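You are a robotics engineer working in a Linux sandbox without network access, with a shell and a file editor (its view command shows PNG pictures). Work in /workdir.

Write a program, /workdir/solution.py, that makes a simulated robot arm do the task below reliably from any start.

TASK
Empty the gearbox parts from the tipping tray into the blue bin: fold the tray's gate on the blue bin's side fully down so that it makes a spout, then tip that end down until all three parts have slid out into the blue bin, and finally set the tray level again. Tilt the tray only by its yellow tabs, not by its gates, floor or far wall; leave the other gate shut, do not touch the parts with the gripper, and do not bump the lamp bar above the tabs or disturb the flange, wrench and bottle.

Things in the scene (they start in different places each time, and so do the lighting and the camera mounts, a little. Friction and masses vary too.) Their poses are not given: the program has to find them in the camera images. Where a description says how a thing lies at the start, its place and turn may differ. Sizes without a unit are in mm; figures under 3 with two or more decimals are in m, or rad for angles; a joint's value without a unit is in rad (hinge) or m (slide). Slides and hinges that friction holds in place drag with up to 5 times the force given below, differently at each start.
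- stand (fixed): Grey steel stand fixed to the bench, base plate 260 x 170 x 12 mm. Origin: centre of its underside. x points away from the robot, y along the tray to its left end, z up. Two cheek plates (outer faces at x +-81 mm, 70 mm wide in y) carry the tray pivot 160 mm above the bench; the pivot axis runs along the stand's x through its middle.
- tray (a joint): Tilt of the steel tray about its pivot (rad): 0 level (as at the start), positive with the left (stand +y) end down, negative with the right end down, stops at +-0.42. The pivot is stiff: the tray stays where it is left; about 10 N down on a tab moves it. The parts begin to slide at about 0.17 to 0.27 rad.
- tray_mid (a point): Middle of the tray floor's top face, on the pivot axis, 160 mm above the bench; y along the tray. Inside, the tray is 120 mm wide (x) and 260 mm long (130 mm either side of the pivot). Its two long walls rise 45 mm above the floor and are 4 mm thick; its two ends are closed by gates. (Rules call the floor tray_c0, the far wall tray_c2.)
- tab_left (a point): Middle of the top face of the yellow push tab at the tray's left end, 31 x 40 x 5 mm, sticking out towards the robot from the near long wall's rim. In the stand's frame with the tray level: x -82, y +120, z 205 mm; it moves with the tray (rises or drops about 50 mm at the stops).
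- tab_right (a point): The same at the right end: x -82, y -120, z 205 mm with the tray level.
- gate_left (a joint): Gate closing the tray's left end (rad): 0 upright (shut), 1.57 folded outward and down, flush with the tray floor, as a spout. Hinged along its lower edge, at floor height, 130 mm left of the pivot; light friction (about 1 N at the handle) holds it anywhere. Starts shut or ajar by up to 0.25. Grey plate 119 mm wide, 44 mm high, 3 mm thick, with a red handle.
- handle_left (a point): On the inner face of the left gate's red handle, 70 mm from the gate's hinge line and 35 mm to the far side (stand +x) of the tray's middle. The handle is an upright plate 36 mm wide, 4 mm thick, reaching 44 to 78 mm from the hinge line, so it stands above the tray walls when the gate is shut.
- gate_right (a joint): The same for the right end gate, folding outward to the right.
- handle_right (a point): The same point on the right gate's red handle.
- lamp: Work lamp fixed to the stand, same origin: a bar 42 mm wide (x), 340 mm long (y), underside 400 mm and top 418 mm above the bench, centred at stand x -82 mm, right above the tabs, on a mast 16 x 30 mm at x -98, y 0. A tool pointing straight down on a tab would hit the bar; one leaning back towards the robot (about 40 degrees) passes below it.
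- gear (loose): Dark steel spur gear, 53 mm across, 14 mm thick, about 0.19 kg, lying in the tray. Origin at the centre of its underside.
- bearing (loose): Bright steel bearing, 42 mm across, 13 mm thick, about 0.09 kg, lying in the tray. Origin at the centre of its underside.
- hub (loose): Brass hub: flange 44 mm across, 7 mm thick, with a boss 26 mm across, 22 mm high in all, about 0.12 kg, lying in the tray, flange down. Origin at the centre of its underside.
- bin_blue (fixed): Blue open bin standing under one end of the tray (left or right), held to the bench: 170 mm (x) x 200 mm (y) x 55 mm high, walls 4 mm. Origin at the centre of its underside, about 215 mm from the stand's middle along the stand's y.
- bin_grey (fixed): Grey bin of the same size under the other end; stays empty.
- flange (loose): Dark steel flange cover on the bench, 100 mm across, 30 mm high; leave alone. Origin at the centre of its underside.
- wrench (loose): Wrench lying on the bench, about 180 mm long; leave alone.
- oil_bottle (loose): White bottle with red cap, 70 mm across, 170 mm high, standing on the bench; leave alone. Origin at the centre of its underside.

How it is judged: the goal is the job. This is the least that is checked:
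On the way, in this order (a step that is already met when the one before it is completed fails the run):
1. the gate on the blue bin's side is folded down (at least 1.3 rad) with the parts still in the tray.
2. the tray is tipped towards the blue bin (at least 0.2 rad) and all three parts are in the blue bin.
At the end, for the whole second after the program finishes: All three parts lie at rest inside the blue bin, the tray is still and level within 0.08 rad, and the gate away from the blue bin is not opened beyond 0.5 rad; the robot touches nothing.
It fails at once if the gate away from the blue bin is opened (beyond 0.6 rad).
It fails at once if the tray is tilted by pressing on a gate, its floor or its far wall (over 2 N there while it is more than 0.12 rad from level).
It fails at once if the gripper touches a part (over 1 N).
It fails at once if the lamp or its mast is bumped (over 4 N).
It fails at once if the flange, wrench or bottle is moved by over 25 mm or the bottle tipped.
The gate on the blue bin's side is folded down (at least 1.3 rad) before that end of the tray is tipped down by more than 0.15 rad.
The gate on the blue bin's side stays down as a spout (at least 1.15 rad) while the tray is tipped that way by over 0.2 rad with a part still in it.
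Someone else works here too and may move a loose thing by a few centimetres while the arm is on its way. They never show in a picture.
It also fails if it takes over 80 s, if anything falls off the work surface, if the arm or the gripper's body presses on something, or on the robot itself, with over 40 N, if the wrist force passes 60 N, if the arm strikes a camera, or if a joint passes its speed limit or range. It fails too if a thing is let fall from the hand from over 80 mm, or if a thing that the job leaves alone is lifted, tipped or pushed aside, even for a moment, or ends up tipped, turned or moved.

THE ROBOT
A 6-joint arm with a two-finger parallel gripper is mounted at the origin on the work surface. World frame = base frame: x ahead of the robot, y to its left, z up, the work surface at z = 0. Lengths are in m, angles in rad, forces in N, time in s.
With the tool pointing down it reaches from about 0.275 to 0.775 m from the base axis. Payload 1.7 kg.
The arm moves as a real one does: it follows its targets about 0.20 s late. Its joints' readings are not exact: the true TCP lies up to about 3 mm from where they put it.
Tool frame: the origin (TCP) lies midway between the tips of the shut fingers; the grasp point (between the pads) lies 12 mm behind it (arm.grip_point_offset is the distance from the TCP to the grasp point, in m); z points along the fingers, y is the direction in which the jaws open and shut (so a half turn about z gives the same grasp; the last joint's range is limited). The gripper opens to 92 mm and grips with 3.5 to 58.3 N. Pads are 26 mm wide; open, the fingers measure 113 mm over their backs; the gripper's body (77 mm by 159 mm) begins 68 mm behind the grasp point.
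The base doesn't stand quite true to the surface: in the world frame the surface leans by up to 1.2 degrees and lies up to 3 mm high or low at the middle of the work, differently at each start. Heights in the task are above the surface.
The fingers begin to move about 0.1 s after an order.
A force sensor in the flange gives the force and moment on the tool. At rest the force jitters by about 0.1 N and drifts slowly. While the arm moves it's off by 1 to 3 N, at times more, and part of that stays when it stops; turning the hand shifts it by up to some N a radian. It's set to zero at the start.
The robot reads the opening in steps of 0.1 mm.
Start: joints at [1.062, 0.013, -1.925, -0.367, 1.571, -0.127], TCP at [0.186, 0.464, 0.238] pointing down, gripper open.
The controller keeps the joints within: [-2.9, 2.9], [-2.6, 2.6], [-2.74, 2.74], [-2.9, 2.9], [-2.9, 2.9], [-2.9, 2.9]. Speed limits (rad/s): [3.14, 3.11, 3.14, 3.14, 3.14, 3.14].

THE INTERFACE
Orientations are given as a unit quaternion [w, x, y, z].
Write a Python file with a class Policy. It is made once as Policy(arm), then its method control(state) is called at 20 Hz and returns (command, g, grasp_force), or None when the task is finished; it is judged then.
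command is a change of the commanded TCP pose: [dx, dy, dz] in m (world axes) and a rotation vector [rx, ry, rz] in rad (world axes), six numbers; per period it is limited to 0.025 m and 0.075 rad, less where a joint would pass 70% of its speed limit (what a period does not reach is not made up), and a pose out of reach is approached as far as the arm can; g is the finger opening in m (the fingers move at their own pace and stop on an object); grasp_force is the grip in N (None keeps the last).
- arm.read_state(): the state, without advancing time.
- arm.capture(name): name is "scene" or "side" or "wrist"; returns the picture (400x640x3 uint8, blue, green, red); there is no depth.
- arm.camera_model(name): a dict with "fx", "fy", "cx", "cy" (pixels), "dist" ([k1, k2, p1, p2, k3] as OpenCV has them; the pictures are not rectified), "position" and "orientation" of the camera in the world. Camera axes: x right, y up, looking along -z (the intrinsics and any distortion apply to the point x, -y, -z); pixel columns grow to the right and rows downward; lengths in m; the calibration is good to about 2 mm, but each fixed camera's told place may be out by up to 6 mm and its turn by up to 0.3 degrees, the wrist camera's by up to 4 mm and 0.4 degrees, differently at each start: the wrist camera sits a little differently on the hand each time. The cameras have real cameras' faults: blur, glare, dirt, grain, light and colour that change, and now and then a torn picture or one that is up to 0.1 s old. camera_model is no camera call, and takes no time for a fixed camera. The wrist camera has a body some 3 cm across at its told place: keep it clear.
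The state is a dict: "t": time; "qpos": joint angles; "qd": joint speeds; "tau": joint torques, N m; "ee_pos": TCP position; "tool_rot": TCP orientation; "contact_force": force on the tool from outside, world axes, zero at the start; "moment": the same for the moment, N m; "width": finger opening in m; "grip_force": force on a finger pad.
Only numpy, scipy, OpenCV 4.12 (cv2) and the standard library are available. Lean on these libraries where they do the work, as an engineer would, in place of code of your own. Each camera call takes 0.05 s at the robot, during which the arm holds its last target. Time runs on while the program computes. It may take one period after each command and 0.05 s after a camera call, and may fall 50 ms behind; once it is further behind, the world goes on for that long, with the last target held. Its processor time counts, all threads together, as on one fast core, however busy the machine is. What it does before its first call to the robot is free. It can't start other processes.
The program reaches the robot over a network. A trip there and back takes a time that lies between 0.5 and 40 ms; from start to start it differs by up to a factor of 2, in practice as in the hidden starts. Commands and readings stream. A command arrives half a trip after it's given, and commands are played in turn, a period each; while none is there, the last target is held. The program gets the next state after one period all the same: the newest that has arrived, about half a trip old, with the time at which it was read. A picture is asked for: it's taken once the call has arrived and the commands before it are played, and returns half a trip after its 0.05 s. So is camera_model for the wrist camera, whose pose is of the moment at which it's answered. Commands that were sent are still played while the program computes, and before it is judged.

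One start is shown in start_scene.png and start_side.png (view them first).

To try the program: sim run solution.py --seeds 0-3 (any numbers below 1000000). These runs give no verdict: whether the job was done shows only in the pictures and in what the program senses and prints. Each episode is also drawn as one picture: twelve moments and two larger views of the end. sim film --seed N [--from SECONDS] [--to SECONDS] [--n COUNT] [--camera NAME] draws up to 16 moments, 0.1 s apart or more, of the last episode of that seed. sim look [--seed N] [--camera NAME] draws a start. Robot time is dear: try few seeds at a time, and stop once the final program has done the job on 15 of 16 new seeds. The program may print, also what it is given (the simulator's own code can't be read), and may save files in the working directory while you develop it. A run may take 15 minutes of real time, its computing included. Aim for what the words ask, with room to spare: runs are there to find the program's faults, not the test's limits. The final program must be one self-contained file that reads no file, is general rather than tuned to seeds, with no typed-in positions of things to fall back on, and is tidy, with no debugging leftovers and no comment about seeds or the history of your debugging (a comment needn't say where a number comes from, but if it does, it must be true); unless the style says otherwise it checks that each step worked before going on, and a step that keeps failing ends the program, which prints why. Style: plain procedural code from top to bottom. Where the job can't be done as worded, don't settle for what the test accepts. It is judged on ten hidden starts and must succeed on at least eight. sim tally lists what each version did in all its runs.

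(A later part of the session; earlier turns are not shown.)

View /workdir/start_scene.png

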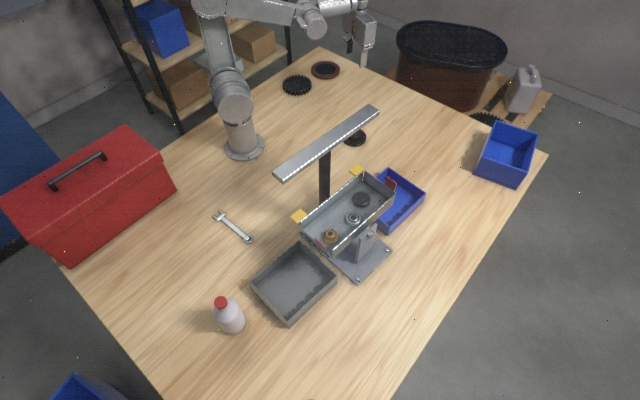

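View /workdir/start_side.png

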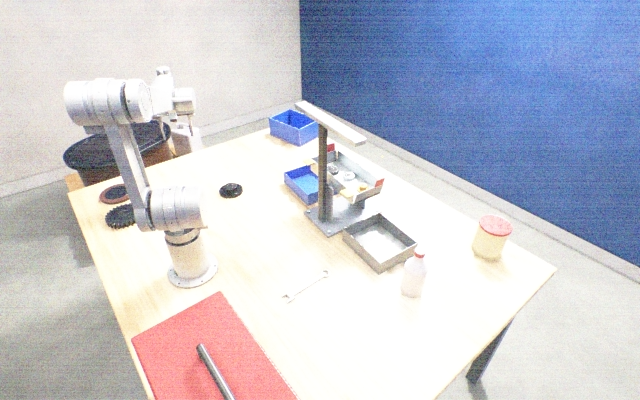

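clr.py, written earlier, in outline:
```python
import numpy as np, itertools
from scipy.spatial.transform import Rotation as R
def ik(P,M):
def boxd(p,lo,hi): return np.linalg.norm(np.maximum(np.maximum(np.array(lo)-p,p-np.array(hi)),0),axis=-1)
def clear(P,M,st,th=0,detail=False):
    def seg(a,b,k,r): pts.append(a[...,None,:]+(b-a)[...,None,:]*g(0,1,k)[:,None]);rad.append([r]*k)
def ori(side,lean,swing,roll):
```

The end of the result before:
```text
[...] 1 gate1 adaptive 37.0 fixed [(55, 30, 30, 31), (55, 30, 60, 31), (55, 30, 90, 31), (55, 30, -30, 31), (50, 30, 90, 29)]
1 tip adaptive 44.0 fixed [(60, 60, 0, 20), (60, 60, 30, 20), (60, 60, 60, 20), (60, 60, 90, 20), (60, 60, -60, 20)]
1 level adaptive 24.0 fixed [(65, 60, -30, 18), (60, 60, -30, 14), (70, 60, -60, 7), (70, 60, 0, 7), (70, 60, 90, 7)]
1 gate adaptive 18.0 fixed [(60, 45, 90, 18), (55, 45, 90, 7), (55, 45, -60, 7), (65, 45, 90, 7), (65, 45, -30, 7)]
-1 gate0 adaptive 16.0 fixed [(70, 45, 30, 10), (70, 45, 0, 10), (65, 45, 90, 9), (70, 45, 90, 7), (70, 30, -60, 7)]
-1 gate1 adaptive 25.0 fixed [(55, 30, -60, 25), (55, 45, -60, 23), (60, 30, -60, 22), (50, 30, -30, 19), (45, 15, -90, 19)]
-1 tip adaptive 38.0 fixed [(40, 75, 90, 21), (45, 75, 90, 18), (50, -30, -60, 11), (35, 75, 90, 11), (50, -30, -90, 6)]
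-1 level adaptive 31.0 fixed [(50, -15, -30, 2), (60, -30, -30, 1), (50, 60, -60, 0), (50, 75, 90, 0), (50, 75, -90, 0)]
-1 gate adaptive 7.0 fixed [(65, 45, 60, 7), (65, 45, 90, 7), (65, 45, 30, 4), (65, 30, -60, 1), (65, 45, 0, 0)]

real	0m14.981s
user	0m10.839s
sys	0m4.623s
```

```bash
cd /workdir; cat > clr2.py <<'E'
from clr import *
G=np.array(list(itertools.product(range(10,86,5),range(-180,180,10),range(-60,61,15))));Gr=np.radians(G)
uy=np.sin(Gr[:,0])*np.sin(Gr[:,1])
for side in(1,-1):
  for lim,off in((.35,0),(.6,0),(.35,.05),(.6,.05)):
    k=(uy<lim)&(uy>-.2);M=ori(side,*Gr[k].T)
    path=[np.array([.035,side*y,z]) for y,z in((.108,.255),(.108,.225),(.14,.225))]
    print('side',side,lim,off)
    for st in STANDS[::3]+[(.58,0,0),(.505,.12,.23),(.66,.12,-.23)]:
        sh=-M[:,:,1]*side*off
        D=[clear(p+sh,M,st,0,True) for p in path];c=np.min([np.min(list(d.values()),0) for d in D],0);b=c.argmax()
        print('  ',st,G[k][b],int(c[b]*1e3),{n:int(min(d[n][b] for d in D)*1e3) for n in D[0] if min(d[n][b] for d in D)<c[b]+.012})
E
time python3 clr2.py
```

```text
side 1 0.35 0
   (0.505, -0.12, -0.23) [  30 -180  -45] 51 {'lamp': 51, 'reach': 52}
   (0.505, 0, 0.23) [  35 -170  -60] 57 {'lamp': 57, 'reach': 60}
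   (0.66, -0.12, -0.23) [ 10 170 -30] 13 {'lamp': 13, 'reach': 16}
   (0.66, 0, 0.23) [  15 -180  -60] 26 {'lamp': 26, 'reach': 27}
   (0.58, 0, 0) [ 20 170 -30] 38 {'lamp': 38, 'reach': 49}
   (0.505, 0.12, 0.23) [  30 -180   15] 51 {'lamp': 51, 'reach': 52}
   (0.66, 0.12, -0.23) [70 20  0] 13 {'lamp': 13, 'tray': 18}
side 1 0.6 0
   (0.505, -0.12, -0.23) [  30 -180  -45] 51 {'lamp': 51, 'reach': 52}
   (0.505, 0, 0.23) [  35 -170  -60] 57 {'lamp': 57, 'reach': 60}
   (0.66, -0.12, -0.23) [ 65  40 -30] 23 {'lamp': 23, 'tray': 30}
   (0.66, 0, 0.23) [  15 -180  -60] 26 {'lamp': 26, 'reach': 27}
   (0.58, 0, 0) [ 20 170 -30] 38 {'lamp': 38, 'reach': 49}
   (0.505, 0.12, 0.23) [  30 -180   15] 51 {'lamp': 51, 'reach': 52}
   (0.66, 0.12, -0.23) [ 65  40 -30] 20 {'lamp': 23, 'tray': 30, 'q': 20}
side 1 0.35 0.05
   (0.505, -0.12, -0.23) [  30 -160   15] 59 {'lamp': 59, 'reach': 64}
   (0.505, 0, 0.23) [  35 -180   30] 67 {'lamp': 69, 'reach': 67}
   (0.66, -0.12, -0.23) [ 65  20 -15] 26 {'lamp': 28, 'tray': 26}
   (0.66, 0, 0.23) [ 25 140  45] 30 {'lamp': 30, 'reach': 38}
   (0.58, 0, 0) [  25 -160   30] 44 {'lamp': 44, 'reach': 44}
   (0.505, 0.12, 0.23) [  30 -160   15] 59 {'lamp': 59, 'reach': 64}
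   (0.66, 0.12, -0.23) [ 65  20 -15] 26 {'lamp': 28, 'tray': 26}
side 1 0.6 0.05
   (0.505, -0.12, -0.23) [  30 -160   15] 59 {'lamp': 59, 'reach': 64}
   (0.505, 0, 0.23) [  35 -180   30] 67 {'lamp': 69, 'reach': 67}
   (0.66, -0.12, -0.23) [60 40 15] 34 {'lamp': 34, 'tray': 34, 'q': 41}
   (0.66, 0, 0.23) [35 80 30] 46 {'lamp': 46}
   (0.58, 0, 0) [  25 -160   30] 44 {'lamp': 44, 'reach': 44}
   (0.505, 0.12, 0.23) [  30 -160   15] 59 {'lamp': 59, 'reach': 64}
   (0.66, 0.12, -0.23) [60 40 15] 28 {'lamp': 34, 'tray': 34, 'q': 28}
side -1 0.35 0
   (0.505, -0.12, -0.23) [ 30 150 -45] 51 {'lamp': 51, 'reach': 55}
   (0.505, 0, 0.23) [ 30 140 -45] 48 {'lamp': 48, 'reach': 48}
   (0.66, -0.12, -0.23) [  15 -150  -60] 15 {'lamp': 16, 'reach': 15}
   (0.66, 0, 0.23) [  10 -180  -30] 13 {'lamp': 13, 'reach': 14}
   (0.58, 0, 0) [ 20 160 -45] 38 {'lamp': 38, 'reach': 50}
   (0.505, 0.12, 0.23) [ 30 150 -45] 51 {'lamp': 51, 'reach': 56}
   (0.66, 0.12, -0.23) [ 20 150 -30] 28 {'lamp': 28, 'reach': 34}
side -1 0.6 0
   (0.505, -0.12, -0.23) [ 30 150 -45] 51 {'lamp': 51, 'reach': 55}
   (0.505, 0, 0.23) [ 30 130 -45] 49 {'lamp': 49, 'reach': 56}
   (0.66, -0.12, -0.23) [  15 -150  -60] 15 {'lamp': 16, 'reach': 15}
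   (0.66, 0, 0.23) [  10 -180  -30] 13 {'lamp': 13, 'reach': 14}
   (0.58, 0, 0) [ 20 160 -45] 38 {'lamp': 38, 'reach': 50}
   (0.505, 0.12, 0.23) [ 30 150 -45] 51 {'lamp': 51, 'reach': 56}
   (0.66, 0.12, -0.23) [ 40 120 -45] 33 {'lamp': 33, 'reach': 35}
side -1 0.35 0.05
   (0.505, -0.12, -0.23) [  30 -180   30] 59 {'lamp': 59, 'reach': 60}
   (0.505, 0, 0.23) [  30 -180   30] 53 {'lamp': 53, 'reach': 57}
   (0.66, -0.12, -0.23) [  15 -160   30] 22 {'lamp': 24, 'reach': 22}
   (0.66, 0, 0.23) [65 20 15] 20 {'lamp': 21, 'tray': 20}
   (0.58, 0, 0) [  25 -160   30] 44 {'lamp': 44, 'reach': 50}
   (0.505, 0.12, 0.23) [  30 -180   30] 60 {'lamp': 60, 'reach': 61}
   (0.66, 0.12, -0.23) [ 30 140  45] 39 {'lamp': 39, 'reach': 43}
side -1 0.6 0.05
   (0.505, -0.12, -0.23) [  30 -180   30] 59 {'lamp': 59, 'reach': 60}
   (0.505, 0, 0.23) [  30 -180   30] 53 {'lamp': 53, 'reach': 57}
   (0.66, -0.12, -0.23) [60 40 15] 22 {'lamp': 34, 'tray': 34, 'bottle': 22}
   (0.66, 0, 0.23) [60 40 15] 28 {'lamp': 34, 'tray': 34, 'q': 28}
   (0.58, 0, 0) [  25 -160   30] 44 {'lamp': 44, 'reach': 50}
   (0.505, 0.12, 0.23) [  30 -180   30] 60 {'lamp': 60, 'reach': 61}
   (0.66, 0.12, -0.23) [35 90 15] 54 {'lamp': 54}

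real	0m11.193s
user	0m8.907s
sys	0m2.213s
```

```bash
cd /workdir; cat > clr3.py <<'E'
from clr import *
def ori2(side,G):
    G=np.radians(G);return (R.from_euler('ZYZ',np.c_[-side*G[:,1],-G[:,0],side*G[:,2]])*R.from_euler('x',np.pi)).as_matrix()
G=np.array(list(itertools.product(range(30,81,5),range(-40,91,10),range(-60,61,15))))
def gp(side,phi,rho=.062,x=.04): return np.array([x,side*(.13+rho*np.sin(phi)),.16+rho*np.cos(phi)])
ST=STANDS+[(.58,0,0),(.53,0,0)]
for side in(1,-1):
  M=ori2(side,G)
  for off in(.046,):
    c=M@np.array([-.013,side*off,0])
    for name,path in dict(g0=[gp(side,-.35,.066,x) for x in(-.02,.01,.04)]+[gp(side,0)],g1=[gp(side,p) for p in(1.1,1.6)],all=[gp(side,-.35,.066,x) for x in(-.02,.01,.04)]+[gp(side,p) for p in(0,.5,1,1.6)]).items():
      print('side',side,name,off);A=[]
      for st in ST:
        D=[clear(p-c,M,st,0,True) for p in path];cl=np.min([np.min(list(d.values()),0) for d in D],0);b=cl.argmax();A.append(cl)
        print('  ',st,G[b],int(cl[b]*1e3),{n:int(min(d[n][b] for d in D)*1e3) for n in D[0] if min(d[n][b] for d in D)<cl[b]+.008})
      w=np.min(A,0);print('  fixed',G[w.argmax()],w.max())
E
time python3 clr3.py
```

```text
side 1 g0 0.046
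   (0.505, -0.12, -0.23) [50 60 60] 43 {'lamp': 43, 'q': 44}
   (0.505, -0.12, 0.23) [55 60 60] 49 {'lamp': 54, 'tray': 57, 'q': 49}
   (0.505, 0, -0.23) [55 40 60] 37 {'lamp': 41, 'tray': 42, 'q': 37}
   (0.505, 0, 0.23) [55 50 60] 47 {'lamp': 49, 'tray': 51, 'q': 47}
   (0.505, 0.12, -0.23) [60 10 30] 27 {'lamp': 31, 'mast': 27, 'tray': 27}
   (0.505, 0.12, 0.23) [50 60 60] 43 {'lamp': 43, 'q': 44}
   (0.66, -0.12, -0.23) [50 60 60] 43 {'lamp': 43, 'q': 45}
   (0.66, -0.12, 0.23) [55 60 60] 54 {'lamp': 54, 'tray': 57, 'q': 54}
   (0.66, 0, -0.23) [55 40 60] 41 {'lamp': 41, 'tray': 42, 'q': 41}
   (0.66, 0, 0.23) [55 50 60] 49 {'lamp': 49, 'tray': 51, 'q': 54}
   (0.66, 0.12, -0.23) [55 40 60] 36 {'lamp': 41, 'mast': 41, 'tray': 42, 'q': 36}
   (0.66, 0.12, 0.23) [55 50 60] 45 {'lamp': 49, 'tray': 51, 'q': 45}
   (0.58, 0, 0) [50 60 60] 43 {'lamp': 43, 'q': 45}
   (0.53, 0, 0) [50 60 60] 43 {'lamp': 43, 'q': 45}
  fixed [55 30 45] 0.020967814627456026
side 1 g1 0.046
   (0.505, -0.12, -0.23) [40 50 60] 63 {'lamp': 71, 'tray': 68, 'q': 63}
   (0.505, -0.12, 0.23) [35 60 45] 77 {'tray': 77, 'q': 77}
   (0.505, 0, -0.23) [40 40 60] 60 {'lamp': 62, 'tray': 60, 'q': 63}
   (0.505, 0, 0.23) [35 50 30] 69 {'lamp': 69, 'tray': 71, 'q': 76}
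   (0.505, 0.12, -0.23) [50 40 60] 44 {'lamp': 52, 'tray': 52, 'q': 44}
   (0.505, 0.12, 0.23) [40 50 60] 63 {'lamp': 69, 'tray': 68, 'q': 63}
   (0.66, -0.12, -0.23) [35 50 60] 65 {'lamp': 65, 'tray': 65, 'q': 73}
   (0.66, -0.12, 0.23) [35 60 45] 77 {'tray': 77, 'q': 79}
   (0.66, 0, -0.23) [40 40 60] 60 {'tray': 60, 'q': 65}
   (0.66, 0, 0.23) [35 60 60] 73 {'tray': 73, 'q': 74}
   (0.66, 0.12, -0.23) [45 30 60] 47 {'tray': 47, 'reach': 47}
   (0.66, 0.12, 0.23) [35 50 45] 67 {'lamp': 71, 'tray': 67, 'q': 75}
   (0.58, 0, 0) [40 50 45] 64 {'lamp': 71, 'tray': 67, 'q': 64}
   (0.53, 0, 0) [40 50 60] 63 {'tray': 68, 'q': 63}
  fixed [45 30 60] 0.043029024889137304
side 1 all 0.046
   (0.505, -0.12, -0.23) [50 60 60] 43 {'lamp': 43, 'q': 44}
   (0.505, -0.12, 0.23) [55 50 60] 49 {'lamp': 49, 'tray': 51, 'q': 52}
   (0.505, 0, -0.23) [55 40 60] 37 {'lamp': 41, 'tray': 40, 'q': 37}
   (0.505, 0, 0.23) [50 70 60] 44 {'lamp': 46, 'q': 44}
   (0.505, 0.12, -0.23) [60 10 30] 27 {'lamp': 31, 'mast': 27, 'tray': 27}
   (0.505, 0.12, 0.23) [50 60 60] 43 {'lamp': 43, 'q': 44}
   (0.66, -0.12, -0.23) [50 60 60] 43 {'lamp': 43, 'q': 44}
   (0.66, -0.12, 0.23) [50 70 60] 48 {'lamp': 52, 'q': 48}
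   (0.66, 0, -0.23) [55 40 60] 39 {'lamp': 41, 'tray': 42, 'q': 39}
   (0.66, 0, 0.23) [55 50 60] 48 {'lamp': 49, 'tray': 51, 'q': 48}
   (0.66, 0.12, -0.23) [55 30 60] 32 {'lamp': 32, 'tray': 32}
   (0.66, 0.12, 0.23) [50 60 60] 43 {'lamp': 43, 'q': 45}
   (0.58, 0, 0) [50 60 60] 43 {'lamp': 43, 'q': 44}
   (0.53, 0, 0) [50 60 60] 43 {'lamp': 43, 'q': 44}
  fixed [55 30 45] 0.020967814627456026
side -1 g0 0.046
   (0.505, -0.12, -0.23) [60 30 45] 34 {'lamp': 34, 'tray': 37, 'bottle': 36, 'q': 34}
   (0.505, -0.12, 0.23) [55 30 60] 32 {'lamp': 32, 'tray': 32, 'bottle': 34, 'q': 36}
   (0.505, 0, -0.23) [50 60 60] 43 {'lamp': 43, 'q': 45}
   (0.505, 0, 0.23) [55 40 60] 36 {'lamp': 41, 'tray': 42, 'q': 36}
   (0.505, 0.12, -0.23) [50 80 60] 46 {'lamp': 51, 'q': 46}
   (0.505, 0.12, 0.23) [55 60 60] 38 {'lamp': 38, 'q': 38}
   (0.66, -0.12, -0.23) [50 60 60] 40 {'lamp': 43, 'bottle': 40, 'q': 45}
   (0.66, -0.12, 0.23) [55 40 60] 36 {'lamp': 41, 'tray': 42, 'bottle': 42, 'q': 36}
   (0.66, 0, -0.23) [50 70 60] 45 {'lamp': 52, 'q': 45}
   (0.66, 0, 0.23) [55 40 60] 37 {'lamp': 41, 'tray': 42, 'q': 37}
   (0.66, 0.12, -0.23) [55 50 60] 49 {'lamp': 49, 'tray': 51, 'q': 53}
   (0.66, 0.12, 0.23) [50 60 60] 43 {'lamp': 43, 'q': 45}
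   (0.58, 0, 0) [50 60 60] 40 {'lamp': 40, 'q': 45}
   (0.53, 0, 0) [55 60 60] 38 {'lamp': 41, 'q': 38}
  fixed [55 30 60] 0.026152941197282422
side -1 g1 0.046
   (0.505, -0.12, -0.23) [ 45  30 -15] 46 {'lamp': 52, 'tray': 53, 'bottle': 46}
   (0.505, -0.12, 0.23) [ 50  20 -15] 41 {'lamp': 41, 'tray': 45, 'bottle': 42, 'q': 47}
   (0.505, 0, -0.23) [40 40 15] 64 {'lamp': 64, 'tray': 66, 'bottle': 66, 'q': 67}
   (0.505, 0, 0.23) [45 30 15] 55 {'lamp': 58, 'tray': 58, 'q': 55}
   (0.505, 0.12, -0.23) [30 60 45] 73 {'lamp': 77, 'tray': 73}
   (0.505, 0.12, 0.23) [40 40 30] 63 {'lamp': 65, 'tray': 63, 'q': 64}
   (0.66, -0.12, -0.23) [40 50  0] 64 {'lamp': 66, 'tray': 68, 'bottle': 65, 'q': 64}
   (0.66, -0.12, 0.23) [45 30 60] 52 {'tray': 52, 'bottle': 60, 'reach': 53, 'q': 55}
   (0.66, 0, -0.23) [35 60 30] 72 {'lamp': 77, 'tray': 76, 'q': 72}
   (0.66, 0, 0.23) [40 40 60] 60 {'tray': 60, 'q': 63}
   (0.66, 0.12, -0.23) [30 80 60] 77 {'lamp': 82, 'tray': 77, 'q': 80}
   (0.66, 0.12, 0.23) [35 50 60] 65 {'lamp': 70, 'tray': 65, 'q': 72}
   (0.58, 0, 0) [40 40 15] 64 {'lamp': 64, 'tray': 66, 'q': 65}
   (0.53, 0, 0) [45 30 15] 58 {'lamp': 59, 'tray': 58, 'bottle': 62, 'q': 59}
  fixed [45 10  0] 0.03372694919198684
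side -1 all 0.046
   (0.505, -0.12, -0.23) [55 90  0] 20 {'lamp': 23, 'bottle': 20}
   (0.505, -0.12, 0.23) [65 40  0] 14 {'lamp': 14, 'bottle': 16, 'q': 21}
   (0.505, 0, -0.23) [55 40 60] 37 {'lamp': 41, 'tray': 42, 'bottle': 37, 'q': 39}
   (0.505, 0, 0.23) [55 30 60] 32 {'lamp': 32, 'tray': 32, 'bottle': 32, 'q': 37}
   (0.505, 0.12, -0.23) [50 80 60] 46 {'lamp': 51, 'q': 46}
   (0.505, 0.12, 0.23) [55 60 60] 38 {'lamp': 38, 'q': 38}
   (0.66, -0.12, -0.23) [55 60 30] 35 {'lamp': 37, 'bottle': 35, 'q': 36}
   (0.66, -0.12, 0.23) [55 30 60] 30 {'lamp': 32, 'tray': 32, 'bottle': 30, 'q': 37}
   (0.66, 0, -0.23) [50 70 45] 39 {'lamp': 39, 'bottle': 45, 'q': 45}
   (0.66, 0, 0.23) [55 40 60] 37 {'lamp': 41, 'tray': 42, 'q': 37}
   (0.66, 0.12, -0.23) [55 50 60] 47 {'lamp': 49, 'tray': 51, 'q': 47}
   (0.66, 0.12, 0.23) [50 60 60] 43 {'lamp': 43, 'q': 45}
   (0.58, 0, 0) [55 60 30] 37 {'lamp': 37, 'q': 37}
   (0.53, 0, 0) [60 30 45] 33 {'lamp': 34, 'tray': 37, 'bottle': 33, 'q': 33}
  fixed [ 45 -20  60] 0.008693517909283858

real	0m17.479s
user	0m11.497s
sys	0m5.264s
```

```bash
cd /workdir; cat > solution.py <<'E'
"""Empty the tipping tray into the blue bin.

Find the stand, fold the gate on the blue side down with one finger, press that
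side's tab until the parts have slid out, then press the other tab until the
tray is level. The hand always reaches in below the lamp, at an angle chosen for
clearance, and returns to one lookout pose after each step to check the result.

Units are m, rad, N and s. `side` is +1 for the stand's left end, -1 for its right.
"""
import itertools
from types import SimpleNamespace

import cv2
import numpy as np
from scipy.optimize import least_squares
from scipy.spatial.transform import Rotation

PERIOD = 0.05
SIDES = (1, -1)

# Arm
SHOULDER_Z, SIDE_OFFSET = 0.2596, 0.0632
UPPER_ARM, FOREARM, WRIST_LINK, HAND = 0.3156, 0.3135, 0.1993, 0.224
MIN_SPAN = 0.126                        # shoulder to joint 4 with the elbow at its limit
OPEN, FINGER_HALF_WIDTH, FINGER_THICKNESS = 0.09, 0.013, 0.0105
GRIP = 30.0

# Stand, in its own frame
PIVOT = np.array([0.0, 0.0, 0.160])
TAB_X, TAB_Y, TAB_Z = -0.082, 0.120, 0.045      # from the pivot
HINGE_Y, HANDLE_X, BIN_Y = 0.130, 0.035, 0.215
GATE_DOWN, TILT_STOP = np.pi / 2, 0.42


class StepFailed(Exception):
    """A step could not be done; the message says why."""


# ---------------------------------------------------------------- geometry

def turn(axes, angles):
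    return Rotation.from_euler(axes, angles).as_matrix()


def stack(*coords):
    return np.stack(np.broadcast_arrays(*coords), axis=-1)


def to_world(stand, points):
    return points @ stand.rot.T + stand.pos


def on_tray(x, y, z, tilt):
    """Stand coordinates of a point given from the pivot in the tray's frame."""
    c, s = np.cos(tilt), np.sin(tilt)
    return stack(x, c * y + s * z, c * z - s * y) + PIVOT


def on_gate(side, x, radius, angle, tilt=0.0):
    """Stand coordinates of a point on a gate's inner face, `radius` from its hinge."""
    return on_tray(x, side * (HINGE_Y + radius * np.sin(angle)), radius * np.cos(angle), tilt)


def forward(q):
    """Tool pose and joint centres for joint angles of shape (..., 6)."""
    shape, q = q.shape[:-1], q.reshape(-1, 6)
    q1, q2, q3, q4, q5, q6 = q.T
    normal = stack(-np.sin(q1), np.cos(q1), 0.0)

    def link(length, pitch):
        return length * stack(np.sin(pitch) * np.cos(q1), np.sin(pitch) * np.sin(q1), np.cos(pitch))

    shoulder = SIDE_OFFSET * normal + [0, 0, SHOULDER_Z]
    elbow = shoulder + link(UPPER_ARM, q2)
    joint4 = elbow + link(FOREARM, q2 - q3)
    wrist = joint4 + link(WRIST_LINK, q2 - q3 + q4)
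    rot = turn("ZYX", stack(q1, q2 - q3 + q4 - np.pi / 2, q5 + np.pi / 2)) @ turn("z", q6[:, None])
    parts = dict(pos=wrist + HAND * rot[..., 2], rot=rot, wrist=wrist, joint4=joint4,
                 elbow=elbow, shoulder=shoulder, normal=normal)
    return SimpleNamespace(**{k: v.reshape(shape + v.shape[1:]) for k, v in parts.items()})


def inverse(pos, rot):
    """Elbow-up joint angles; a pose out of reach gives a straight elbow."""
    axis = rot[..., 2]
    wrist = pos - HAND * axis
    radius = np.maximum(np.hypot(wrist[..., 0], wrist[..., 1]), SIDE_OFFSET)
    q1 = np.arctan2(wrist[..., 1], wrist[..., 0]) - np.arcsin(SIDE_OFFSET / radius)
    ahead, normal = stack(np.cos(q1), np.sin(q1), 0.0), stack(-np.sin(q1), np.cos(q1), 0.0)
    pitch = np.arctan2(-np.vecdot(axis, ahead), -axis[..., 2])
    link = stack(np.cos(pitch) * np.cos(q1), np.cos(pitch) * np.sin(q1), -np.sin(pitch))
    q5 = np.pi / 2 + np.arcsin(np.clip(np.vecdot(axis, normal), -1, 1))
    q6 = np.arctan2(-np.vecdot(link, rot[..., 1]), np.vecdot(link, rot[..., 0]))
    joint4 = wrist - WRIST_LINK * link
    out, up = np.vecdot(joint4, ahead), joint4[..., 2] - SHOULDER_Z
    cosine = (out ** 2 + up ** 2 - UPPER_ARM ** 2 - FOREARM ** 2) / (2 * UPPER_ARM * FOREARM)
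    bend = np.arccos(np.clip(cosine, -1, 1))
    q2 = np.arctan2(out, up) - np.arctan2(FOREARM * np.sin(bend), UPPER_ARM + FOREARM * np.cos(bend))
    return stack(q1, q2, -bend, pitch + np.pi / 2 - q2 - bend, q5, q6)


# ---------------------------------------------------------------- planning

def hand_spheres(opening):
    """Centres (tool frame) and radii of spheres covering the hand, and which are fingertips."""
    body = [(x, y, z, 0.003) for x in (-0.0385, 0, 0.0385) for y in np.linspace(-0.08, 0.08, 7)
            for z in np.linspace(-0.08, -0.18, 5) if x != 0 or abs(y) > 0.07 or z > -0.09]
    camera = [(0.0745, -0.021, -0.162, 0.026)]
    wrist = [(0, 0, z, 0.036) for z in (-0.2, -0.225, -0.25)]
    fingers = [(0, s * (opening / 2 + 0.005), z, 0.014) for s in SIDES for z in (-0.008, -0.03, -0.055)]
    spheres = np.array(body + camera + wrist + fingers)
    return spheres[:, :3], spheres[:, 3], np.arange(len(spheres)) >= len(spheres) - len(fingers)


def box_distance(points, low, high):
    gap = np.maximum(np.maximum(np.subtract(low, points), points - high), 0)
    return np.sqrt(np.vecdot(gap, gap))


def clearance(q, stand, tilt, opening, working):
    """Least room to obstacles and joint limits for joint angles of shape (plans, samples, 6).

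    `tilt` and `working` are given per sample; while working, the fingers may touch the tray.
    """
    arm = forward(q)
    centres, radii, is_finger = hand_spheres(opening)
    points = [arm.pos[..., None, :] + centres @ np.swapaxes(arm.rot, -1, -2)]
    for start, end, count, radius in ((arm.wrist, arm.joint4, 6, 0.037),
                                      (arm.joint4, arm.joint4 - 0.1 * arm.normal, 3, 0.042),
                                      (arm.joint4 - 0.04 * arm.normal, arm.elbow, 6, 0.047)):
        points.append(np.linspace(start, end, count, axis=-2))
        radii, is_finger = np.r_[radii, [radius] * count], np.r_[is_finger, [False] * count]
    points = (np.concatenate(points, axis=-2) - stand.pos) @ stand.rot
    x, y, z = np.moveaxis(points - PIVOT, -1, 0)
    in_tray = on_tray(x, y, z, -tilt[:, None]) - PIVOT
    tray = box_distance(in_tray, (-0.098, -0.14, -0.005), (0.064, 0.14, 0.045)) + 0.01
    obstacles = np.minimum.reduce([
        box_distance(points, (-0.103, -0.17, 0.4), (-0.061, 0.17, 0.418)),      # lamp
        box_distance(points, (-0.106, -0.015, 0.0), (-0.09, 0.015, 0.4)),       # mast
        np.where(working[:, None] & is_finger, 1.0, tray),
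        points[..., 2] - 0.04,                                                  # bench, low things
        np.hypot(np.maximum(0.33 - np.abs(y), 0),                               # a bottle's height,
                 np.maximum(points[..., 2] - 0.17, 0))])                        # beyond the bins
    span = np.linalg.norm(arm.joint4 - arm.shoulder, axis=-1)
    return np.minimum.reduce([
        (obstacles - radii).min(axis=-1),
        2 * (span - MIN_SPAN), UPPER_ARM + FOREARM - span,
        np.hypot(arm.joint4[..., 0], arm.joint4[..., 1]) - 0.105,               # the arm's own column
        0.1 * (2.9 - np.abs(q[..., 3:]).max(axis=-1)), 0.1 * (q[..., 4] - 0.25)]).min(axis=-1)


def hand_poses(side, leans, swings, rolls):
    """Hand rotations in the stand's frame, for all combinations of the given angles (degrees).

    Lean is from upright towards the robot, swing carries the wrist out towards
    the `side` end, and roll is about the fingers, zero with the jaws level.
    """
    lean, swing, roll = np.radians(list(itertools.product(leans, swings, rolls))).T
    rots = turn("ZYZ", stack(-side * swing, -lean, side * roll)) @ turn("x", np.pi)
    return rots, np.abs(swing) + np.abs(roll)


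def choose_plan(stand, rots, awkwardness, paths, tilts, opening):
    """Index of the best hand rotation, judged on its path and the ways from and to the lookout."""
    work = inverse(to_world(stand, paths), (stand.rot @ rots)[:, None])
    ways = [np.linspace(work[:, i], stand.lookout, 5, endpoint=False, axis=1) for i in (0, -1)]
    tilts = np.r_[tilts, [tilts[0]] * 5, [tilts[-1]] * 5]
    working = np.arange(len(tilts)) < work.shape[1]
    room = clearance(np.concatenate([work] + ways, axis=1), stand, tilts, opening, working)
    best = np.argmax(np.minimum(room, 0.03) - 0.004 * awkwardness)
    print("plan", round(room[best], 3), np.degrees(Rotation.from_matrix(rots[best] @ turn("x", np.pi)).as_euler("zyx")).round())
    if room[best] < 0.005:
        raise StepFailed("there is no way in that clears the lamp and the arm's limits")
    return best


def lookout_joints(stand):
    """Where the wrist camera sees both tabs, with the hand well short of the lamp."""
    bearing = np.arctan2(stand.pos[1], stand.pos[0])
    distance = np.hypot(*stand.pos[:2])
    lean = np.interp(distance, (0.5, 0.62), (0.6, 0.85))
    height = np.interp(distance, (0.5, 0.62), (0.39, 0.36))
    pos = to_world(stand, np.array([-0.2, 0.0, height]))
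    yaw = np.arctan2(stand.rot[1, 0], stand.rot[0, 0])
    return inverse(pos, turn("ZYX", (yaw, -lean, np.pi)))


# ---------------------------------------------------------------- vision

def look(bot, name):
    """A median picture from one camera, its calibration, and maps of the colours that matter."""
    camera = bot.arm.camera_model(name)
    image = np.sort([bot.arm.capture(name) for _ in range(3)], axis=0)[1].astype(np.float32)
    return make_view(name, camera, image)


def make_view(name, camera, image):
    b, g, r = cv2.split(cv2.GaussianBlur(image, (0, 0), 0.7))
    level = np.maximum(np.maximum(r, g), b) + 0.15 * image.mean() + 3
    yellow = (np.minimum(r, 1.25 * g) - b - np.maximum(r - 1.45 * g, 0)) / level
    red = np.maximum(r - g - np.abs(g - b), 0) / level
    size = 51 if name == "wrist" else 17
    wood = cv2.medianBlur(np.clip(255 * yellow, 0, 255).astype(np.uint8), 4 * size + 1)
    return SimpleNamespace(
        name=name, camera=camera, image=image,
        pos=np.array(camera["position"], float),
        rot=Rotation.from_quat(camera["orientation"], scalar_first=True).as_matrix(),
        yellow=np.clip((yellow - wood / np.float32(255)) / 0.2, 0, 1),
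        red=np.clip(cv2.morphologyEx(red, cv2.MORPH_TOPHAT, np.ones((size, size))) / 0.3, 0, 1),
        blue=np.clip((b - np.maximum(r, g)) / level / 0.25, 0, 1))


def sample(view, picture, points):
    """Values of `picture` at a two-dimensional array of world points."""
    local = (points - view.pos) @ view.rot
    x, y = -local[..., 0] / local[..., 2], local[..., 1] / local[..., 2]
    camera = view.camera
    k1, k2, p1, p2, k3 = camera["dist"]
    r2 = np.minimum(x * x + y * y, 1.5)
    gain = 1 + r2 * (k1 + r2 * (k2 + r2 * k3))
    u = camera["fx"] * (x * gain + 2 * p1 * x * y + p2 * (r2 + 2 * x * x)) + camera["cx"]
    v = camera["fy"] * (y * gain + 2 * p2 * x * y + p1 * (r2 + 2 * y * y)) + camera["cy"]
    return cv2.remap(picture, u.astype(np.float32), v.astype(np.float32), cv2.INTER_LINEAR)


def search_stand(views):
    """Rough stand pose and the blue bin's side, by matching tabs, handles and bin over the bench."""
    step = 0.005
    x, y = np.meshgrid(np.arange(0.15, 1.0, step), np.arange(-0.65, 0.65, step))

    def layer(colour, height, size):
        seen = sum(sample(view, getattr(view, colour), stack(x, y, height)) for view in views)
        return cv2.blur(seen, (size, size))

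    def shifted(image, yaw, dx, dy):
        shift = turn("z", yaw) @ (dx, dy, 0) / step
        return cv2.warpAffine(image, np.c_[np.eye(2), -shift[:2]], image.shape[::-1])

    yellow, red, blue = layer("yellow", 0.205, 5), layer("red", 0.222, 3), layer("blue", 0.04, 25)
    matches = []
    for yaw in np.linspace(-0.7, 0.7, 41):
        bluer_left = shifted(blue, yaw, 0, BIN_Y) - shifted(blue, yaw, 0, -BIN_Y)
        score = np.abs(bluer_left) + sum(shifted(yellow, yaw, TAB_X, s * TAB_Y)
                                         + shifted(red, yaw, HANDLE_X, s * (HINGE_Y + 0.008)) for s in SIDES)
        i = np.unravel_index(score.argmax(), score.shape)
        matches.append((score[i], x[i], y[i], yaw, bluer_left[i]))
    score, x, y, yaw, bluer_left = max(matches)
    print("coarse", np.round(max(matches), 3))
    if score < 4.0:
        return None
    return SimpleNamespace(pos=np.array([x, y, 0.0]), rot=turn("z", yaw), side=1 if bluer_left > 0 else -1)


def find_tab(view, stand, side, tilt=0.0):
    """Where the line of sight to a tab's middle meets the tab's expected plane, or None."""
    dx, dy = np.meshgrid(np.arange(-50, 51) * 0.001, np.arange(-55, 56) * 0.001)
    points = to_world(stand, on_tray(TAB_X + dx, side * TAB_Y + dy, TAB_Z - 0.001, tilt))
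    patch = sample(view, view.yellow, points)
    match = cv2.GaussianBlur(cv2.blur(patch, (31, 41)), (0, 0), 3)
    match[(np.abs(dx) > 0.028) | (np.abs(dy) > 0.028)] = 0
    if match.max() < 0.3:
        return None
    return np.average(points.reshape(-1, 3), axis=0, weights=np.maximum(match - 0.9 * match.max(), 0).ravel())


def fit_stand(views, rough):
    """Stand pose from the tabs in all views, with a correction to each camera's told place."""
    sights = [(i, side, find_tab(view, rough, side)) for i, view in enumerate(views) for side in SIDES]
    sights = [sight for sight in sights if sight[2] is not None]
    if sum(views[i].name == "wrist" for i, _, _ in sights) < 2:
        return None
    doubt = np.array([0.003 if view.name == "wrist" else 0.005 for view in views])

    def unpack(p):
        return SimpleNamespace(pos=p[:3], rot=turn("ZX", p[3:5]), side=rough.side,
                               shifts=dict(zip((view.name for view in views), p[5:].reshape(-1, 3))))

    def residuals(p):
        stand = unpack(p)
        out = [[p[2] / 0.003, p[4] / 0.01], (p[5:].reshape(-1, 3) / doubt[:, None]).ravel()]
        for i, side, point in sights:
            view = views[i]
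            ray = (point - view.pos) / np.linalg.norm(point - view.pos)
            tab = to_world(stand, on_tray(TAB_X, side * TAB_Y, TAB_Z - 0.001, 0.0))
            miss = np.cross(ray, tab - view.pos - stand.shifts[view.name])
            out.append(miss / (0.001 if view.name == "wrist" else 0.003))
        return np.concatenate(out)

    yaw = np.arctan2(rough.rot[1, 0], rough.rot[0, 0])
    fit = least_squares(residuals, np.r_[rough.pos, yaw, np.zeros(1 + 3 * len(views))], loss="soft_l1", x_scale=0.01)
    print("fit", fit.x[:5].round(4), (fit.x[5:] * 1000).round(1), len(sights), round(fit.cost, 1))
    return unpack(fit.x)


def look_around(bot, stand, names=("wrist", "scene", "side")):
    """Views whose camera places agree with the fitted stand."""
    views = [look(bot, name) for name in names]
    for view in views:
        view.pos += stand.shifts[view.name]
    return views


def peak(angles, scores):
    """The middle of the highest hump of a score curve."""
    return np.average(angles, weights=np.maximum(scores - 0.85 * scores.max(), 0) + 1e-12)


def measure_tilt(views, stand):
    """The tray's tilt at which both tabs fall on yellow."""
    tilts = np.arange(-0.6, 0.6, 0.005)
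    dx, dy = (g.ravel() for g in np.meshgrid(np.linspace(-0.014, 0.014, 9), np.linspace(-0.019, 0.019, 11)))
    scores = 0
    for view, side in itertools.product(views, SIDES):
        points = to_world(stand, on_tray(TAB_X + dx, side * TAB_Y + dy, TAB_Z - 0.001, tilts[:, None]))
        scores = scores + (1.0 if view.name == "wrist" else 0.3) * sample(view, view.yellow, points).mean(axis=1)
    print("tilt", round(peak(tilts, scores), 3), round(scores.max(), 2))
    if scores.max() < 0.5:
        raise StepFailed("the tabs cannot be seen")
    return peak(tilts, scores)


def measure_gate(views, stand, side, tilt):
    """The gate's angle at which its handle falls on red."""
    angles = np.arange(-0.4, 2.0, 0.02)
    dx, radius = (g.ravel() for g in np.meshgrid(np.linspace(-0.016, 0.016, 9), np.linspace(0.046, 0.076, 9)))
    points = to_world(stand, on_gate(side, HANDLE_X + dx, radius, angles[:, None], tilt))
    scores = sum(sample(view, view.red, points).mean(axis=1) for view in views)
    print("gate", round(peak(angles, scores), 3), round(scores.max(), 2))
    if scores.max() < 0.4:
        raise StepFailed("the gate's handle cannot be seen")
    return peak(angles, scores)


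# ---------------------------------------------------------------- motion

def command(bot, pos, rot):
    """Send the arm's target to a pose for one period."""
    change = np.r_[pos - bot.pos, Rotation.from_matrix(rot @ bot.rot.T).as_rotvec()]
    bot.pos, bot.rot = pos, rot
    yield change, bot.opening, GRIP


def hold(bot, seconds):
    """Keep still; returns the force reading at the end, smoothed."""
    forces = []
    for _ in range(round(seconds / PERIOD)):
        yield from command(bot, bot.pos, bot.rot)
        forces.append(bot.state["contact_force"])
    return np.mean(forces[-3:], axis=0)


def ease(seconds):
    """Progress from 0 to 1, one value per period, with a smooth start and stop."""
    count = max(int(np.ceil(seconds / PERIOD)), 4)
    return 0.5 - 0.5 * np.cos(np.pi * np.arange(1, count + 1) / count)


def move_joints(bot, goal):
    """Travel along a straight line in joint space."""
    start = inverse(bot.pos, bot.rot)
    way = forward(np.linspace(start, goal, 21))
    rots = Rotation.from_matrix(way.rot)
    seconds = np.pi / 2 * max(np.abs(goal - start).max() / 1.5,
                              20 * np.linalg.norm(np.diff(way.pos, axis=0), axis=1).max() / 0.4,
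                              20 * (rots[1:] * rots[:-1].inv()).magnitude().max() / 1.2)
    way = forward(start + ease(max(seconds, 0.8))[:, None] * (goal - start))
    for pos, rot in zip(way.pos, way.rot):
        yield from command(bot, pos, rot)


def move_straight(bot, goal, speed=0.12):
    start = bot.pos
    for share in ease(np.linalg.norm(goal - start) / speed + 0.2):
        yield from command(bot, start + share * (goal - start), bot.rot)


def go_to_lookout(bot, stand):
    yield from move_joints(bot, stand.lookout)
    yield from hold(bot, 0.5)


# ---------------------------------------------------------------- the steps

def locate_stand(bot):
    for _ in range(3):
        fixed = [look(bot, "scene"), look(bot, "side")]
        rough = search_stand(fixed)
        if rough is not None:
            break
    else:
        raise StepFailed("the stand cannot be found in the fixed cameras")
    rough.lookout = lookout_joints(rough)
    yield from go_to_lookout(bot, rough)
    for _ in range(3):
        stand = fit_stand([look(bot, "wrist")] + fixed, rough)
        if stand is not None:
            stand.lookout = rough.lookout
            return stand
    raise StepFailed("the wrist camera does not show both tabs")


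def fold_gate(bot, stand):
    """Straddle the handle with the open jaws and sweep it out and down with the inner finger."""
    side = stand.side
    rots, awkwardness = hand_poses(side, range(50, 76, 5), range(0, 51, 10), range(0, 46, 15))
    corners = rots @ (-FINGER_HALF_WIDTH, side * OPEN / 2, 0)       # the inner finger's lower corner

    def arc(angle):
        return on_gate(side, HANDLE_X + 0.005, 0.062, angle)

    first = -0.3
    way_in = [arc(first) + (dx, 0, dz) for dx, dz in ((-0.14, 0.02), (-0.09, 0.012), (-0.045, 0.006))]
    way_out = [arc(GATE_DOWN) + (0, side * 0.02, 0.05), arc(GATE_DOWN) + (-0.14, side * 0.02, 0.1)]
    path = np.vstack([way_in, arc(np.linspace(first, GATE_DOWN, 5)), way_out])
    best = choose_plan(stand, rots, awkwardness, path - corners[:, None], np.zeros(len(path)), OPEN)
    rot, corner = stand.rot @ rots[best], corners[best]

    bot.opening = OPEN
    yield from move_joints(bot, inverse(to_world(stand, way_in[0] - corner), rot))
    yield from move_straight(bot, to_world(stand, arc(first) - corner))
    rest = yield from hold(bot, 0.4)
    angle, drag = first, []
    while angle < GATE_DOWN + 0.15:
        angle += PERIOD * np.interp(angle, (1.1, 1.4), (0.6, 0.15))
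        yield from command(bot, to_world(stand, arc(angle) - corner), rot)
        push = (bot.state["contact_force"] - rest) @ stand.rot
        bot.note = ("gate", angle, *push)
        if angle > 1.3 and push[2] > 7:
            break
        if np.linalg.norm(push) > 25:
            break
    for point in way_out:
        yield from move_straight(bot, to_world(stand, point - corner))
    bot.opening = 0.0
    yield from go_to_lookout(bot, stand)


def tip_on_tab(rots, side, tilt, gap=0.0):
    """TCP, in the stand's frame, that puts the shut fingers' lowest corner `gap` above a tab."""
    corners = np.array([(a * FINGER_HALF_WIDTH, b * FINGER_THICKNESS, 0) for a in SIDES for b in SIDES])
    corners = corners @ np.swapaxes(rots, -1, -2)
    normal = np.array([0, np.sin(tilt), np.cos(tilt)])
    heights = corners @ normal
    weights = np.exp(-heights / 0.003)
    low = (corners * weights[..., None]).sum(axis=-2) / weights.sum(axis=-1)[..., None]
    lift = low @ normal - heights.min(axis=-1) + gap
    return on_tray(TAB_X, side * (TAB_Y + 0.003), TAB_Z, tilt) - low + lift[..., None] * normal


def press_tab(bot, stand, side, start, goal, rate):
    """Turn the tray from tilt `start` to `goal` by pressing down on one tab."""
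    rots, awkwardness = hand_poses(side, range(35, 71, 5), range(-40, 81, 10), range(-30, 31, 30))
    first, back = start - side * 0.12, np.array([-0.03, 0, 0.02])
    tilts = np.r_[start, start, np.linspace(start, goal, 3), goal]
    paths = np.stack([tip_on_tab(rots, side, first) + back * (1, 0, 0.3), tip_on_tab(rots, side, first)]
                     + [tip_on_tab(rots, side, tilt) for tilt in tilts[2:-1]]
                     + [tip_on_tab(rots, side, goal, 0.02) + back], axis=1)
    best = choose_plan(stand, rots, awkwardness, paths, tilts, 0.0)
    rot, path = stand.rot @ rots[best], to_world(stand, paths[best])

    yield from move_joints(bot, inverse(path[0], rot))
    yield from move_straight(bot, path[1])
    rest = yield from hold(bot, 0.4)
    tilt = first
    while side * (goal - tilt) > 0:
        tilt += side * rate * PERIOD
        yield from command(bot, to_world(stand, tip_on_tab(rots[best], side, tilt)), rot)
        push = (bot.state["contact_force"] - rest) @ stand.rot
        bot.note = ("tab", tilt, *push)
        if np.linalg.norm(push) > 45:
            break
    yield from hold(bot, 0.4)
    yield from move_straight(bot, to_world(stand, tip_on_tab(rots[best], side, tilt, 0.015)))
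    yield from move_straight(bot, path[-1])
    yield from go_to_lookout(bot, stand)


def empty_tray(bot):
    stand = yield from locate_stand(bot)
    side = stand.side
    views = look_around(bot, stand)
    measure_gate(views, stand, side, measure_tilt(views, stand))
    yield from fold_gate(bot, stand)
    views = look_around(bot, stand)
    tilt = measure_tilt(views, stand)
    if measure_gate(views, stand, side, tilt) < 1.3:
        return
    yield from press_tab(bot, stand, side, tilt, side * 0.40, 0.09)
    views = look_around(bot, stand)
    tilt = measure_tilt(views, stand)
    measure_gate(views, stand, side, tilt)
    yield from press_tab(bot, stand, -side, tilt, 0.0, 0.15)
    views = look_around(bot, stand)
    measure_gate(views, stand, side, measure_tilt(views, stand))


class Policy:
    def __init__(self, arm):
        state = arm.read_state()
        rot = Rotation.from_quat(state["tool_rot"], scalar_first=True).as_matrix()
        self.bot = SimpleNamespace(arm=arm, state=state, pos=np.array(state["ee_pos"]), rot=rot, opening=0.0)
        self.steps = empty_tray(self.bot)

    def control(self, state):
        self.bot.state = state
        try:
            return next(self.steps, None)
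        except StepFailed as failure:
            print(f"Stopped: {failure}.")
            return None
E
cat > devtail.py <<'E'


import pickle, time, os
_P, _look, _fit = Policy, look, fit_stand
REC = dict(views=[], log=[], stand=None)
def look(bot, name):
    v = _look(bot, name); REC['views'].append((name, v.camera, v.image.astype('u1'), bot.state['t'])); return v
def fit_stand(*a):
    REC['stand'] = _fit(*a); return REC['stand']
class Policy(_P):
    def control(self, st):
        self.bot.note = None
        r = _P.control(self, st)
        REC['log'].append((st, self.bot.pos, self.bot.note))
        if r is None:
            k = 'r%d_%d' % (time.time() * 100 % 1e8, os.getpid())
            pickle.dump(REC, open(f'data/{k}.pkl', 'wb')); print('REC', k)
        return r
E
cat > go.sh <<'E'
cat solution.py devtail.py > dev.py
sim run dev.py --seeds $1 | tee last.txt | grep -v -e REC -e drawn
awk '/^seed .*:/{if($3!="drawn,"){s=$2;sub(":","",s)}} /REC/{system("mv data/"$2".pkl data/run"s".pkl")}' last.txt
E
cat > t1.py <<'E'
from solution import *
import solution as S, per, time
for i in range(1,14):
    V=[]
    for t,n in(('view','wrist'),('start','scene'),('start','side')):
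        m,im=per.load(i,t,n);V.append(make_view(n,m,im.astype('f4')))
    r=search_stand(V[1:]);s=fit_stand(V,r)
    for v in V:v.pos+=s.shifts[v.name]
    measure_tilt(V,s);measure_gate(V,s,1,0);measure_gate(V,s,-1,0)
E
python3 t1.py | paste - - - - -
cat > t2.py <<'E'
from solution import *
import solution as S,time
def drive(g,bot):
    n=0;mx=np.zeros(2)
    for c in g: n+=1;mx=np.maximum(mx,[np.linalg.norm(c[0][:3]),np.linalg.norm(c[0][3:])])
    return n*.05
for x,y,w in [(x,y,w) for x in(.505,.66) for y in(-.12,0,.12) for w in(-.23,.23)]+[(.58,0,0)]:
  for side in(1,-1):
    st=SimpleNamespace(pos=np.array([x,y,0]),rot=turn('z',w),side=side);st.lookout=lookout_joints(st)
    q0=np.array([1.062,.013,-1.925,-.367,1.571,-.127]);f=forward(q0)
    bot=SimpleNamespace(state={'contact_force':np.zeros(3)},pos=f.pos,rot=f.rot,opening=0)
    print('##',x,y,w,side,clearance(np.linspace(q0,st.lookout,20)[None],st,np.zeros(20),0,np.zeros(20,bool)).round(3))
    T=[drive(go_to_lookout(bot,st),bot)]
    for g in(fold_gate(bot,st),press_tab(bot,st,side,0,side*.4,.09),press_tab(bot,st,-side,side*.4,0,.15)):
        try:T.append(drive(g,bot))
        except StepFailed:T.append(0)
    print(np.round(T))
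E
time python3 t2.py | paste - - - - -
```

```text
coarse [ 8.551  0.585  0.115  0.21  -1.783]	fit [ 0.5875  0.1264 -0.0114  0.2149  0.0033] [-6.9 -0.8 11.1  9.4  2.8 -0.1  4.2 -0.4  0.1] 6 12.6	tilt -0.003 3.16	gate 0.266 1.77	gate 0.224 2.52
coarse [ 9.264  0.52  -0.02  -0.175 -1.913]	fit [ 0.5251 -0.023  -0.0012 -0.1809 -0.0023] [-0.2  0.9  3.3  2.4 -2.3 -3.5 -1.7 -0.3 -0.3] 6 6.7	tilt -0.004 3.04	gate 0.406 1.67	gate 0.171 1.6
coarse [ 8.013  0.52  -0.045  0.035 -1.819]	fit [ 0.5253 -0.039  -0.006   0.058   0.0025] [-5.3  0.9 10.8  5.4  0.5 -0.1  5.2 -3.7 -0.5] 6 15.7	tilt -0.009 2.8	gate 0.12 1.52	gate 0.167 1.56
coarse [ 9.057  0.515 -0.07  -0.21  -1.822]	fit [ 0.527  -0.0679 -0.0013 -0.1572 -0.0032] [-6.7  3.4 14.9 10.6 -4.  -7.1  3.9 -4.  -0.7] 6 13.7	tilt 0.003 3.11	gate 0.191 1.92	gate 0.289 1.58
coarse [ 6.833  0.59   0.025 -0.105  0.849]	fit [ 0.605   0.0331 -0.0101 -0.1158 -0.003 ] [-3.4 -0.6  3.7 22.5 11.4  3.5  1.4 -3.6 -1.4] 6 17.0	tilt -0.002 2.74	gate 0.307 2.16	gate 0.16 1.7
coarse [ 8.643  0.645 -0.04  -0.07   0.856]	fit [ 6.524e-01 -3.760e-02 -1.400e-03 -3.810e-02  6.000e-04] [-10.1   3.7  19.1   6.8  -2.5  -3.1   6.5  -8.   -2.2] 6 14.8	tilt -0.003 3.12	gate 0.186 2.17	gate 0.257 2.82
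coarse [ 9.611  0.605  0.085 -0.105 -1.822]	fit [ 0.6143  0.0916 -0.0018 -0.1238 -0.0033] [-2.5 -0.   2.   7.   0.6 -1.6  1.3 -0.6  1.1] 6 3.2	tilt 0.001 3.12	gate 0.235 2.58	gate 0.267 2.47
coarse [7.582 0.63  0.01  0.105 0.851]	fit [ 0.6334  0.0121 -0.0064  0.1367  0.0033] [-3.8  0.6 10.   2.2  0.5  0.1 10.9 -2.4 -0.6] 6 10.6	tilt -0.0 3.15	gate 0.273 1.7	gate 0.176 2.85
coarse [ 6.902  0.545 -0.095  0.14   1.043]	fit [ 5.535e-01 -9.630e-02  3.000e-04  1.443e-01  1.240e-02] [-5.7  1.7  0.2  6.3 -2.  -8.5  4.8 -2.6  3.4] 6 13.8	tilt -0.013 2.93	gate 0.098 0.82	gate 0.151 1.42
coarse [ 8.451  0.62  -0.06  -0.175 -1.816]	fit [ 6.270e-01 -6.080e-02 -2.100e-03 -1.268e-01 -1.000e-04] [-6.   1.7 14.5  5.6 -0.1 -1.4  5.5 -6.5 -2.3] 6 11.2	tilt -0.0 2.99	gate 0.139 2.59	gate 0.248 1.97
coarse [ 8.235  0.54   0.035 -0.21   0.529]	fit [ 5.448e-01  4.560e-02 -3.800e-03 -2.083e-01  2.000e-04] [-3.1 -0.3 13.1  8.3  2.6  0.4  1.8 -1.6 -2.1] 6 10.9	tilt 0.003 3.1	gate 0.063 1.6	gate 0.207 1.84
coarse [ 9.162  0.58   0.11  -0.105 -1.94 ]	fit [ 0.5853  0.1109 -0.0076 -0.1262 -0.0152] [-4.9 -0.3  3.1  3.3  6.1  2.1  8.9 -4.1 -0.2] 6 7.4	tilt 0.006 3.15	gate 0.315 2.49	gate 0.141 1.83
coarse [ 9.438  0.56  -0.015 -0.105 -1.937]	fit [ 0.568  -0.0146 -0.0019 -0.0921  0.0014] [-5.1  1.   3.   4.3 -0.2 -1.7  6.4 -2.9  0.1] 6 4.5	tilt -0.001 3.09	gate 0.068 2.69	gate 0.203 2.47
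## 0.505 -0.12 -0.23 1 [-0.041]	plan -0.009 [-36. -54. -31.]	plan -0.011 [ -0. -50.  -0.]	plan -0.004 [ -0. -65.  -0.]	[4. 0. 0. 0.]
## 0.505 -0.12 -0.23 -1 [-0.041]	plan -0.007 [ -0. -65.  -0.]	plan -0.002 [ -0. -60.  -0.]	plan -0.013 [ -0. -55.  -0.]	[4. 0. 0. 0.]
## 0.505 -0.12 0.23 1 [-0.016]	plan -0.015 [-47. -29. -42.]	plan -0.003 [ 50. -33.  33.]	plan 0.028 [  3. -68. -26.]	[ 4.  0.  0. 11.]
## 0.505 -0.12 0.23 -1 [-0.016]	plan 0.012 [-15. -65.  -0.]	plan 0.034 [ 30. -60.  -0.]	plan -0.003 [ 68. -46.  60.]	[ 4. 13. 12.  0.]
## 0.505 0 -0.23 1 [-0.037]	plan -0.003 [-17. -54. -14.]	plan 0.001 [ -0. -55.  -0.]	plan -0.007 [-59. -42. -48.]	[3. 0. 0. 0.]
## 0.505 0 -0.23 -1 [-0.037]	plan -0.017 [ 23. -63.  20.]	plan -0.012 [-59. -42. -48.]	plan 0.001 [ -0. -60.  -0.]	[3. 0. 0. 0.]
## 0.505 0 0.23 1 [-0.042]	plan -0.015 [ -0. -60.  -0.]	plan -0.016 [-79. -49. -41.]	plan 0.005 [ -0. -70.  -0.]	[4. 0. 0. 0.]
## 0.505 0 0.23 -1 [-0.042]	plan -0.004 [ -0. -65.  -0.]	plan 0.005 [ -0. -65.  -0.]	plan -0.014 [-84. -52. -47.]	[4. 0. 0. 0.]
## 0.505 0.12 -0.23 1 [-0.002]	plan 0.012 [ 15. -55.  -0.]	plan 0.033 [-17. -54. -14.]	plan -0.003 [-56. -39. -43.]	[ 3. 13. 11.  0.]
## 0.505 0.12 -0.23 -1 [-0.002]	plan -0.02 [ 62. -29.  42.]	plan 0.003 [ 81. -18.  64.]	plan 0.03 [-19. -59. -17.]	[3. 0. 0. 9.]
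## 0.505 0.12 0.23 1 [-0.041]	plan -0.009 [-36. -54. -31.]	plan -0.01 [ -0. -50.  -0.]	plan -0.004 [ -0. -65.  -0.]	[3. 0. 0. 0.]
## 0.505 0.12 0.23 -1 [-0.041]	plan -0.008 [ -0. -65.  -0.]	plan -0.002 [ -0. -60.  -0.]	plan -0.013 [ -0. -55.  -0.]	[3. 0. 0. 0.]
## 0.66 -0.12 -0.23 1 [0.063]	plan 0.011 [ 15. -55.  -0.]	plan 0.032 [-17. -54. -14.]	plan 0.026 [ 32. -50.  26.]	[ 3. 12. 11.  8.]
## 0.66 -0.12 -0.23 -1 [0.063]	plan 0.01 [-45. -55.  -0.]	plan 0.033 [ 17. -54.  14.]	plan 0.024 [-32. -50. -26.]	[ 3. 12. 10.  8.]
## 0.66 -0.12 0.23 1 [-0.003]	plan 0.007 [ 15. -50.  -0.]	plan 0.025 [ 15. -49. -12.]	plan 0.031 [ -0. -70.  -0.]	[ 4. 12. 11.  9.]
## 0.66 -0.12 0.23 -1 [-0.003]	plan 0.012 [-15. -65.  -0.]	plan 0.033 [ 17. -54.  14.]	plan 0.02 [-17. -54. -14.]	[ 4. 12. 10.  9.]
## 0.66 0 -0.23 1 [0.063]	plan 0.016 [ 15. -60.  -0.]	plan 0.033 [-17. -54. -14.]	plan 0.023 [ 17. -54.  14.]	[ 3. 12. 11.  8.]
## 0.66 0 -0.23 -1 [0.063]	plan -0.003 [ 38. -36.  37.]	plan 0.03 [ 17. -54.  14.]	plan 0.026 [-19. -59. -17.]	[ 3.  0. 10.  8.]
## 0.66 0 0.23 1 [0.023]	plan 0.008 [ 15. -50.  -0.]	plan 0.026 [ 15. -49. -12.]	plan 0.03 [ -0. -70.  -0.]	[ 3. 12. 10.  9.]
## 0.66 0 0.23 -1 [0.023]	plan 0.012 [-30. -60.  -0.]	plan 0.033 [ 17. -54.  14.]	plan 0.021 [-17. -54. -14.]	[ 3. 12. 11.  8.]
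## 0.66 0.12 -0.23 1 [0.085]	plan 0.016 [ 15. -60.  -0.]	plan 0.033 [-17. -54. -14.]	plan 0.021 [ 17. -54.  14.]	[ 3. 12. 10.  8.]
## 0.66 0.12 -0.23 -1 [0.085]	plan -0.009 [ 47. -29.  42.]	plan 0.03 [ 30. -50.  -0.]	plan 0.03 [-19. -59. -17.]	[ 3.  0. 10.  8.]
## 0.66 0.12 0.23 1 [0.06]	plan 0.008 [ 15. -55.  -0.]	plan 0.029 [-17. -54. -14.]	plan 0.029 [ 32. -50.  26.]	[ 3. 12. 11.  8.]
## 0.66 0.12 0.23 -1 [0.06]	plan 0.012 [-30. -60.  -0.]	plan 0.033 [ 17. -54.  14.]	plan 0.023 [-17. -54. -14.]	[ 3. 12. 10.  8.]
## 0.58 0 0 1 [-0.011]	plan 0.004 [ 30. -55.  -0.]	plan 0.018 [-15. -49. -12.]	plan 0.018 [ 23. -63.  20.]	[ 3.  0. 11. 10.]
## 0.58 0 0 -1 [-0.011]	plan 0.009 [-45. -50.  -0.]	plan 0.021 [ -0. -60.  -0.]	plan 0.013 [-15. -49. -12.]	[ 3. 13. 12.  9.]

real	0m7.796s
user	0m7.529s
sys	0m0.767s
```

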